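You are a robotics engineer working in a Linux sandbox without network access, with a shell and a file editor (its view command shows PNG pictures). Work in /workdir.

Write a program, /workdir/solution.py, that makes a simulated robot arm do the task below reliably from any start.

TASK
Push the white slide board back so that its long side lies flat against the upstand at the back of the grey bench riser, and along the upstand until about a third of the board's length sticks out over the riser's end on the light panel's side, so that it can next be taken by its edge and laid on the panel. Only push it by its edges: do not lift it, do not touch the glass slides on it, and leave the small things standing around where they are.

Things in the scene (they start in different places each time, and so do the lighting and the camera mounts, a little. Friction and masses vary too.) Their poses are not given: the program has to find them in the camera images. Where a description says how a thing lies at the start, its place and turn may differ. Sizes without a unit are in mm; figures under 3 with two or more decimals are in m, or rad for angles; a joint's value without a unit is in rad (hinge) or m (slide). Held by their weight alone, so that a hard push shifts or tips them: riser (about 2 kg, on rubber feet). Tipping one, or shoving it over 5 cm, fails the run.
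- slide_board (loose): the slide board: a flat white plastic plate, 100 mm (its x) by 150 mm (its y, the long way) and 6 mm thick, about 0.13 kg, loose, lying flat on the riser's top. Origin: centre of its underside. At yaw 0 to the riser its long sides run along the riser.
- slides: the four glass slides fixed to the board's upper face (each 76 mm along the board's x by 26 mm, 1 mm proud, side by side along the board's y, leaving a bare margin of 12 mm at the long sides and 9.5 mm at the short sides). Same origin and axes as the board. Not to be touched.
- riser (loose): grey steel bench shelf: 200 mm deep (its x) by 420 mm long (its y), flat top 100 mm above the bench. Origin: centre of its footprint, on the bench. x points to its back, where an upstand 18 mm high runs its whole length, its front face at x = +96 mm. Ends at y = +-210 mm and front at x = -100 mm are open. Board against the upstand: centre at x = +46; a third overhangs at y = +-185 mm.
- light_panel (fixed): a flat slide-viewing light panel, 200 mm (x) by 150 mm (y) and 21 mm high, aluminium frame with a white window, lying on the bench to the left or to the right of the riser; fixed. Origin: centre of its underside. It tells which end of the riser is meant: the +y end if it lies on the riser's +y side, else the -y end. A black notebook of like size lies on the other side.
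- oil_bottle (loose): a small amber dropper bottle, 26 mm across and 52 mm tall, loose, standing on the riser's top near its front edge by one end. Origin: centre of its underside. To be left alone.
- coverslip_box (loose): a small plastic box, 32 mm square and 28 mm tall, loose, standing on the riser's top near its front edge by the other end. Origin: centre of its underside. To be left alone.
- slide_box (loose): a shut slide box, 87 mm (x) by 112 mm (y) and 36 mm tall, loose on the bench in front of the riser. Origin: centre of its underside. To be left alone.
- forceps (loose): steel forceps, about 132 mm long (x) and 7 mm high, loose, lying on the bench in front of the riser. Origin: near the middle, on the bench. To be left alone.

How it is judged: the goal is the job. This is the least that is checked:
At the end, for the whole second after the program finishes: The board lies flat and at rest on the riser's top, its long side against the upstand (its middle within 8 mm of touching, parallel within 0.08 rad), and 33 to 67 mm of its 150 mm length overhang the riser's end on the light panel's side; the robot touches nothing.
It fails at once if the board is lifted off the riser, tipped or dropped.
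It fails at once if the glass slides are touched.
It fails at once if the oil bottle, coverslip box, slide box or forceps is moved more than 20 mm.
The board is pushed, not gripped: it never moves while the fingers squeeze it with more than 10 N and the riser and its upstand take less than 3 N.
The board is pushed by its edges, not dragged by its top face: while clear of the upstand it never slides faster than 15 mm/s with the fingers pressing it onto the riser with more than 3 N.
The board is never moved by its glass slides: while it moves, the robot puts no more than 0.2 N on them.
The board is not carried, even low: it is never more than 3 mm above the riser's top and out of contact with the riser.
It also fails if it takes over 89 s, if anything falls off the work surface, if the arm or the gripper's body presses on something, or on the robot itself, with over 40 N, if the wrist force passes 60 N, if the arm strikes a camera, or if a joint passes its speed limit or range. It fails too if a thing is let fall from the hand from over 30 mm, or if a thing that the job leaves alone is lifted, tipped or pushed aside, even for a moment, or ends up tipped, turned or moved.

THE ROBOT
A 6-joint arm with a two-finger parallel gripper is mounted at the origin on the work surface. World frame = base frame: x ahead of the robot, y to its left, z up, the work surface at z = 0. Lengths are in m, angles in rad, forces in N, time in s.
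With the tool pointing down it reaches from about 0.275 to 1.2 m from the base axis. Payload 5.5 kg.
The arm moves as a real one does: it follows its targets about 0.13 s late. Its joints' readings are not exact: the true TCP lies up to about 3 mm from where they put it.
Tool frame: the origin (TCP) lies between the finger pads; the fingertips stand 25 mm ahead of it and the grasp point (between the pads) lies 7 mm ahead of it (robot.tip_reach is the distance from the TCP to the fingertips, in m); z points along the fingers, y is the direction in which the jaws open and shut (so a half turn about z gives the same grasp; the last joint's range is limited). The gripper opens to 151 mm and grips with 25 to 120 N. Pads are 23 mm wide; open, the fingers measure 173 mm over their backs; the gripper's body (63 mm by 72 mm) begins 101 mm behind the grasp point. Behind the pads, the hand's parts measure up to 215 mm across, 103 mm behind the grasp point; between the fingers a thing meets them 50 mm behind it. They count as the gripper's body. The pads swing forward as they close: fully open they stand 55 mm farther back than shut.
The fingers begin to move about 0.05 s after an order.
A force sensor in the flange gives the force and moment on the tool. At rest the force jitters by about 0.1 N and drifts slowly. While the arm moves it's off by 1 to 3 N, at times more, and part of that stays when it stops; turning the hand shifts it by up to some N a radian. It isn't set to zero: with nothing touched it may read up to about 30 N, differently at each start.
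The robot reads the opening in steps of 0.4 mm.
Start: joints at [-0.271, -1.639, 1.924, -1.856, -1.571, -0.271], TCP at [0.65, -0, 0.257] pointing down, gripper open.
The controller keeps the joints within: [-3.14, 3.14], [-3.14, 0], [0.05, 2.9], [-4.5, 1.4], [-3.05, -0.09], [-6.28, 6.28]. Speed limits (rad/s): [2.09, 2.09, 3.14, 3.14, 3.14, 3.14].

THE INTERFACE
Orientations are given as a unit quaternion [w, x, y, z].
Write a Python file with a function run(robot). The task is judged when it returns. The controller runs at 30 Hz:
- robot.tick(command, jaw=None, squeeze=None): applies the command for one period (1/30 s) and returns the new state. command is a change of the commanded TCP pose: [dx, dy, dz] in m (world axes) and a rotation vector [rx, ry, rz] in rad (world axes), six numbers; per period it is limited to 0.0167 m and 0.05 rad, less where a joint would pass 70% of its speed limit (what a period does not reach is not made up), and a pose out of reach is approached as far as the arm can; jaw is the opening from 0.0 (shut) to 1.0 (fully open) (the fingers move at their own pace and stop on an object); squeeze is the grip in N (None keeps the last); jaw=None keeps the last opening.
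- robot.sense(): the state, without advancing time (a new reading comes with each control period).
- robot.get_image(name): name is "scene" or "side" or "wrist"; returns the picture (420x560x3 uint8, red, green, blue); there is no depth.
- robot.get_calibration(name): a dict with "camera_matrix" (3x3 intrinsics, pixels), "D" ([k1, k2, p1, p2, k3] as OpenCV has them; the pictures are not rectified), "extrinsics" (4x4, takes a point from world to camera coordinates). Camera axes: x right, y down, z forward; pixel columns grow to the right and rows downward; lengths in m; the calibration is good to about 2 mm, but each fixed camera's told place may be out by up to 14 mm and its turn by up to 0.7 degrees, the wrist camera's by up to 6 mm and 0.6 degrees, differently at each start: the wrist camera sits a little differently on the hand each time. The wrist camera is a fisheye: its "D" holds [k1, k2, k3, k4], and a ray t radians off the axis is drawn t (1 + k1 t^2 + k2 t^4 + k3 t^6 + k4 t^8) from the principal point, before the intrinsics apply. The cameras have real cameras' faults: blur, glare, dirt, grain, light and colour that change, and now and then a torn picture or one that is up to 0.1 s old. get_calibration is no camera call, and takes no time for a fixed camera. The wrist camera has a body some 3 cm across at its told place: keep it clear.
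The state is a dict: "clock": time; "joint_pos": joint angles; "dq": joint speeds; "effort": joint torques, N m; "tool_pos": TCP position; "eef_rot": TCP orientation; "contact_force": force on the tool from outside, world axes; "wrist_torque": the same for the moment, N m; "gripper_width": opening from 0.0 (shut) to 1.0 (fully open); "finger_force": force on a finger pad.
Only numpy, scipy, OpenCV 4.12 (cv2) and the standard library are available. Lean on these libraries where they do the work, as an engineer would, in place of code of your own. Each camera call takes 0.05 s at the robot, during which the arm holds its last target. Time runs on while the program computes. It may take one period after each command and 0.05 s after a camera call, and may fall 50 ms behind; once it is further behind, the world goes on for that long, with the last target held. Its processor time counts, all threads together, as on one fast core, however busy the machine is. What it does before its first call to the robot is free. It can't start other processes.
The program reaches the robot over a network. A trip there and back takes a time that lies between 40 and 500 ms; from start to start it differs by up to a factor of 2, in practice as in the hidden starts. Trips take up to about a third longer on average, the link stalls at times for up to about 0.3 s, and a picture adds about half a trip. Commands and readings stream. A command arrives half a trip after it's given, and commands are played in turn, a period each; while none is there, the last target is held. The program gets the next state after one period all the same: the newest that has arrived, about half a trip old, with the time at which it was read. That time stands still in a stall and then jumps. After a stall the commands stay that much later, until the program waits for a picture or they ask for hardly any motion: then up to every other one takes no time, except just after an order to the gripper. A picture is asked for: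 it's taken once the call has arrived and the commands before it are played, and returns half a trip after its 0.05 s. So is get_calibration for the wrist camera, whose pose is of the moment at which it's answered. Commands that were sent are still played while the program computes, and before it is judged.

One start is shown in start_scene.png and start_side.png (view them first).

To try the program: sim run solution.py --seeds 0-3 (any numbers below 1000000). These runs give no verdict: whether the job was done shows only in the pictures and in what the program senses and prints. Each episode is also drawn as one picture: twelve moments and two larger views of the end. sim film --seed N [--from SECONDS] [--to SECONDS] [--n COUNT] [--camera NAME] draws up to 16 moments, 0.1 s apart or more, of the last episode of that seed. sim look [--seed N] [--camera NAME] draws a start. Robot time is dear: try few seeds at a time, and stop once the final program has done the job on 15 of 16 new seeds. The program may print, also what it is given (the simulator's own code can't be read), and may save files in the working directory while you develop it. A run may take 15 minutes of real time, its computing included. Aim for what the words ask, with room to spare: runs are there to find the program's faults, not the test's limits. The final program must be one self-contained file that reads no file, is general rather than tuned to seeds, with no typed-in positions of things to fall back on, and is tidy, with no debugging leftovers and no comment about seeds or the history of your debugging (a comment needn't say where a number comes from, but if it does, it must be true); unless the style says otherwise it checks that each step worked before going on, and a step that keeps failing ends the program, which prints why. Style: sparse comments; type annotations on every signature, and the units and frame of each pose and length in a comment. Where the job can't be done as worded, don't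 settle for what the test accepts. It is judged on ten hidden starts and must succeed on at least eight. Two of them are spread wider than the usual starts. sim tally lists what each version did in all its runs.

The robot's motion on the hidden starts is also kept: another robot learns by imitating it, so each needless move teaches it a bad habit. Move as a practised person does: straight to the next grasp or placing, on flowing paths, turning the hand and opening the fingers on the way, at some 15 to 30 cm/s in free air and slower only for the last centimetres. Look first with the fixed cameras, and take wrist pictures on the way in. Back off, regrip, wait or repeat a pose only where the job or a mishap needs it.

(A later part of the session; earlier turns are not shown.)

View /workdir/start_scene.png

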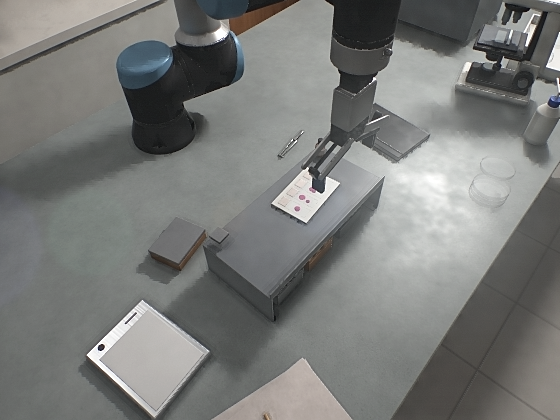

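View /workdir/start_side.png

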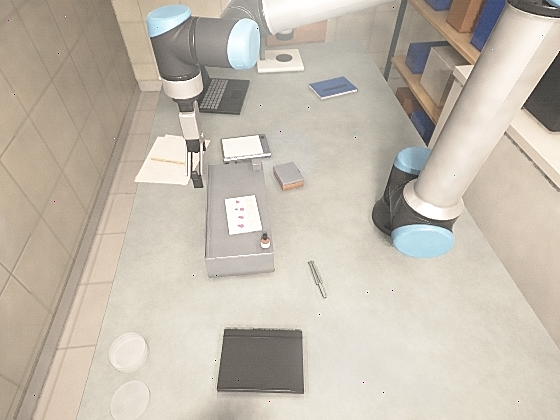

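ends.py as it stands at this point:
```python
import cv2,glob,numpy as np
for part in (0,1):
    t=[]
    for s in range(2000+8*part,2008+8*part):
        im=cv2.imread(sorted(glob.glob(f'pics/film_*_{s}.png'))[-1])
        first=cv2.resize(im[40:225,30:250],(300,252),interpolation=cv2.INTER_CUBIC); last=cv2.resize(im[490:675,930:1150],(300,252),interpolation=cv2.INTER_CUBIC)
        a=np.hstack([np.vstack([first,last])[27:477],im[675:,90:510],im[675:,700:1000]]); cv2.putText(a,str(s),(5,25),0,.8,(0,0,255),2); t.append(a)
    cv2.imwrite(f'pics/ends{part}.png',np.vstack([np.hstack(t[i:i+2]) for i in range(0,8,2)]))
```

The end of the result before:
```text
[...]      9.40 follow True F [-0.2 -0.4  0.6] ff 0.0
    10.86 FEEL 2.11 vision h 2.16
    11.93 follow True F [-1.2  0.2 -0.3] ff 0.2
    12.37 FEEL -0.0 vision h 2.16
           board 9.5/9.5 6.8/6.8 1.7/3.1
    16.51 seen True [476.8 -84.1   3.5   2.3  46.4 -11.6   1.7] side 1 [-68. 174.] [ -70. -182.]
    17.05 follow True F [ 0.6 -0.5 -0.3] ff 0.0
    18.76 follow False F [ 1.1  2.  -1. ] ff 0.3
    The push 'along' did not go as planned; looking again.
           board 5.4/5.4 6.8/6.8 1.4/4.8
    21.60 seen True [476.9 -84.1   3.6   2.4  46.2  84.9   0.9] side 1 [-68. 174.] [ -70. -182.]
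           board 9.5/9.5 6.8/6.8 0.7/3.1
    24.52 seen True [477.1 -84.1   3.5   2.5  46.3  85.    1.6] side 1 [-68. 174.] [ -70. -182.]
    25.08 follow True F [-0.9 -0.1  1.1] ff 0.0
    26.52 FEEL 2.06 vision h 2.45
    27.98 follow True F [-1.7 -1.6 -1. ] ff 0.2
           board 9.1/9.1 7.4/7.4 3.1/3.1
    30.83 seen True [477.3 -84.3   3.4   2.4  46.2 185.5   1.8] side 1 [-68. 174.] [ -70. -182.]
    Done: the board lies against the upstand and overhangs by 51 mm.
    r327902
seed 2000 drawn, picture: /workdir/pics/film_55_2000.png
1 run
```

```bash
cd /workdir; md5sum solution.py; sim run solution.py --seeds 3000-3015 | grep -v -E "drawn|printed" | sed 's/peaks.*limit)://' | paste - - - | cut -c1-220; sed -i 's/2000+8\*part,2008+8\*part/3000+8*part,3008+8*part/' ends.py; python3 ends.py
```

View /workdir/pics/ends0.png

View /workdir/pics/ends1.png

```text
d45a3b750ad03f543ba2c85cdbd98759  solution.py
seed 3000: ran (18.02 s, 1.04 s of it while the program computed)	   {'wrist_N': 17.26, 'joint_speed': 0.43}	    Done: the board lies against the upstand and overhangs by 49 mm.
seed 3001: ran (16.06 s, 0.92 s of it while the program computed)	   {'wrist_N': 14.6, 'joint_speed': 0.43}	    Done: the board lies against the upstand and overhangs by 50 mm.
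seed 3002: ran (22.46 s, 1.07 s of it while the program computed)	   {'wrist_N': 12.1, 'joint_speed': 0.42}	    Done: the board lies against the upstand and overhangs by 49 mm.
seed 3003: ran (17.02 s, 1.1 s of it while the program computed)	   {'wrist_N': 15.47, 'joint_speed': 0.42}	    Done: the board lies against the upstand and overhangs by 52 mm.
seed 3004: ran (17.02 s, 1.09 s of it while the program computed)	   {'wrist_N': 22.43, 'joint_speed': 0.43}	    Done: the board lies against the upstand and overhangs by 50 mm.
seed 3005: ran (16.34 s, 1.51 s of it while the program computed)	   {'wrist_N': 16.01, 'joint_speed': 0.42}	    Done: the board lies against the upstand and overhangs by 50 mm.
seed 3006: ran (20.91 s, 0.56 s of it while the program computed)	   {'wrist_N': 15.03, 'joint_speed': 0.45}	    Done: the board lies against the upstand and overhangs by 50 mm.
seed 3007: ran (17.53 s, 1.0 s of it while the program computed)	   {'wrist_N': 17.86, 'joint_speed': 0.43}	    Done: the board lies against the upstand and overhangs by 50 mm.
seed 3008: ran (17.3 s, 0.67 s of it while the program computed)	   {'wrist_N': 20.61, 'joint_speed': 0.43}	    Done: the board lies against the upstand and overhangs by 51 mm.
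seed 3009: ran (17.32 s, 0.99 s of it while the program computed)	   {'wrist_N': 19.27, 'joint_speed': 0.43}	    Done: the board lies against the upstand and overhangs by 48 mm.
seed 3010: ran (16.35 s, 0.72 s of it while the program computed)	   {'wrist_N': 13.29, 'joint_speed': 0.44}	    Done: the board lies against the upstand and overhangs by 51 mm.
seed 3011: ran (15.9 s, 0.99 s of it while the program computed)	   {'wrist_N': 13.99, 'joint_speed': 0.41}	    Done: the board lies against the upstand and overhangs by 50 mm.
seed 3012: ran (20.62 s, 0.89 s of it while the program computed)	   {'wrist_N': 14.19, 'joint_speed': 0.44}	    Done: the board lies against the upstand and overhangs by 50 mm.
seed 3013: ran (15.2 s, 0.71 s of it while the program computed)	   {'wrist_N': 11.12, 'joint_speed': 0.44}	    Done: the board lies against the upstand and overhangs by 50 mm.
seed 3014: ran (16.92 s, 0.74 s of it while the program computed)	   {'wrist_N': 18.19, 'joint_speed': 0.41}	    Done: the board lies against the upstand and overhangs by 52 mm.
seed 3015: ran (17.34 s, 1.26 s of it while the program computed)	   {'wrist_N': 14.37, 'joint_speed': 0.41}	    Done: the board lies against the upstand and overhangs by 51 mm.
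16 run
```

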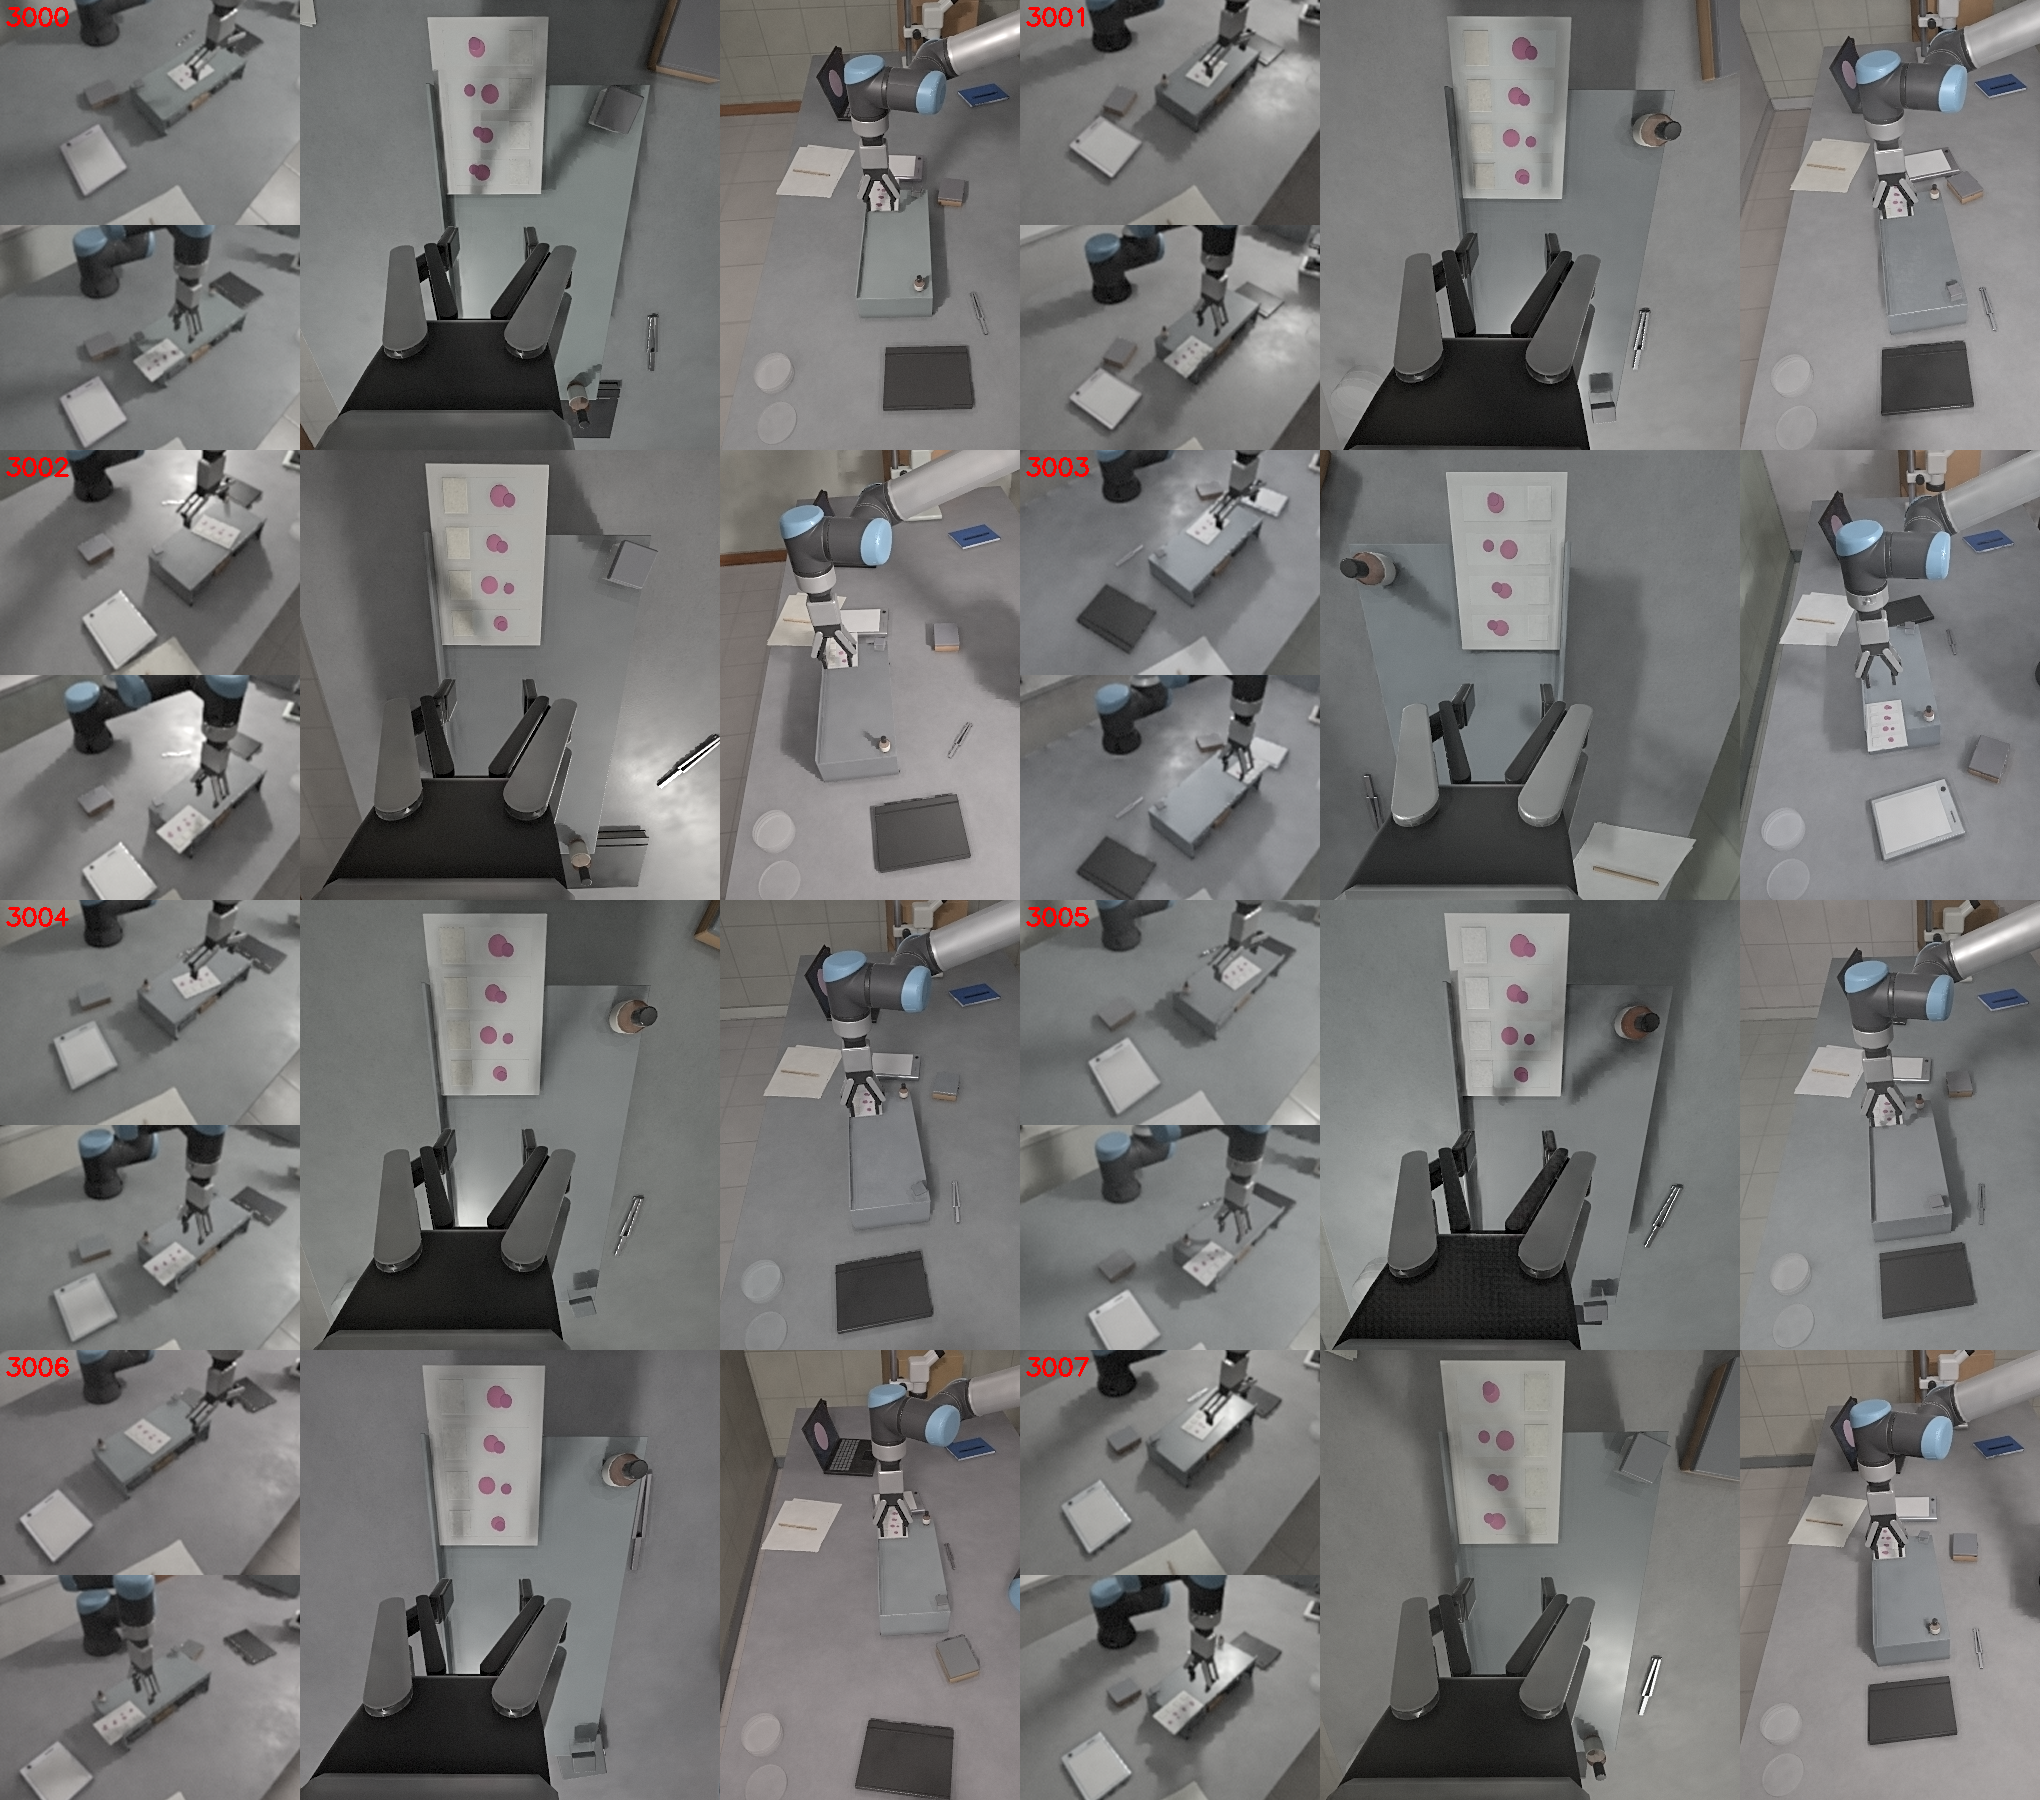

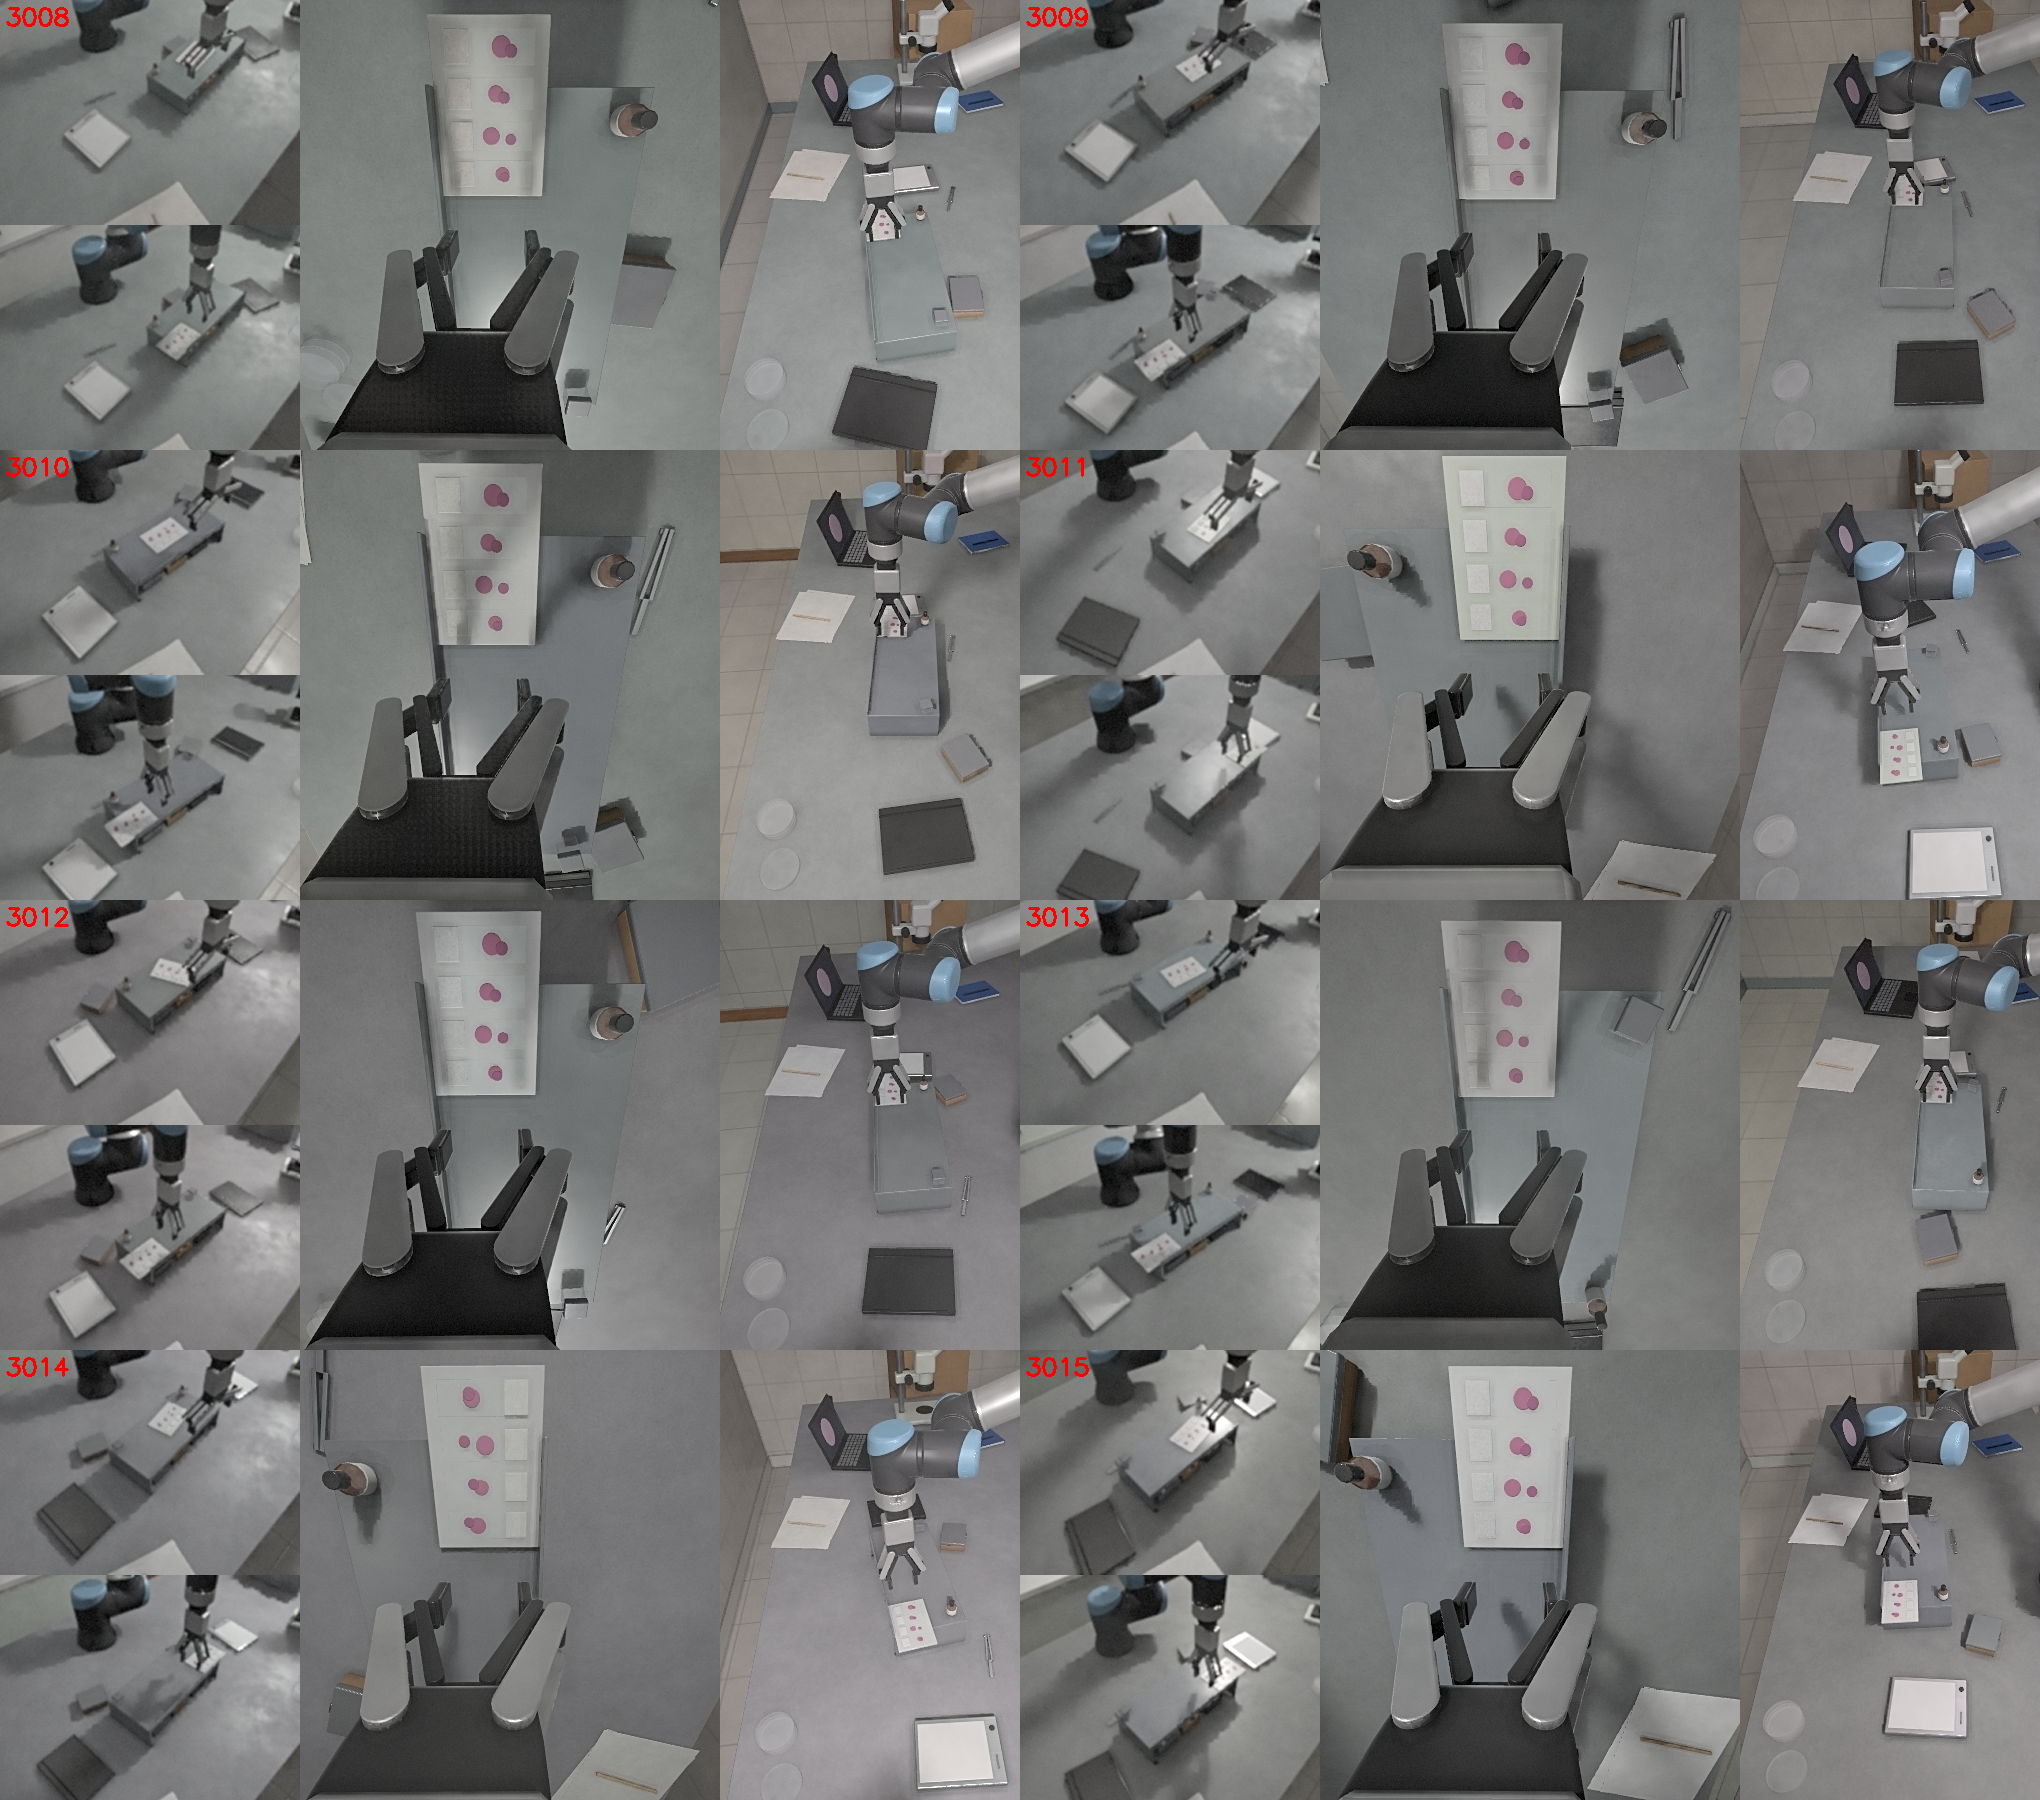

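```bash
cd /workdir; sim tally; mkdir -p /tmp/scratch; for f in *.py; do [ $f != solution.py ] && mv $f /tmp/scratch/; done; mv data exp1.pkl cap.log l.txt /tmp/scratch/; rm -rf __pycache__; md5sum solution.py; grep -nE "open\(|pickle|seed" solution.py; ls
```

```text
versions 1-1: 2 runs
version 2, cap.py: 16 runs, on seeds 2-17; peak wrist force 0 N, highest fall 0 mm, largest shift of a thing to be left alone 0 mm
version 3, exp1.py: 1 runs, on seeds 3; peak wrist force 56 N, highest fall 0 mm, largest shift of a thing to be left alone 0 mm
version 4, dev.py: 3 runs, on seeds 2-4; peak wrist force 22 N, highest fall 0 mm, largest shift of a thing to be left alone 0 mm
version 5, dev.py: 5 runs, on seeds 0-1,5,7,16; peak wrist force 18 N, highest fall 0 mm, largest shift of a thing to be left alone 0 mm
version 6, devp.py: 2 runs, on seeds 8,13; peak wrist force 15 N, highest fall 0 mm, largest shift of a thing to be left alone 0 mm
version 7, devp2.py: 1 runs, on seeds 2; peak wrist force 14 N, highest fall 0 mm, largest shift of a thing to be left alone 0 mm
version 8, dev.py: 6 runs, on seeds 100-105; peak wrist force 18 N, highest fall 0 mm, largest shift of a thing to be left alone 1 mm
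version 9, solution.py: 16 runs, on seeds 2000-2015; peak wrist force 21 N, highest fall 0 mm, largest shift of a thing to be left alone 0 mm
version 10, dev.py: 1 runs, on seeds 2010; peak wrist force 19 N, highest fall 0 mm, largest shift of a thing to be left alone 0 mm
version 11, dev.py: 1 runs, on seeds 2010; peak wrist force 19 N, highest fall 0 mm, largest shift of a thing to be left alone 0 mm
version 12, devf.py: 1 runs, on seeds 2000; peak wrist force 14 N, highest fall 0 mm, largest shift of a thing to be left alone 0 mm
version 13, solution.py as it stands: 16 runs, on seeds 3000-3015; peak wrist force 22 N, highest fall 0 mm, largest shift of a thing to be left alone 0 mm
d45a3b750ad03f543ba2c85cdbd98759  solution.py
pics
solution.py
start_scene.png
start_side.png
```

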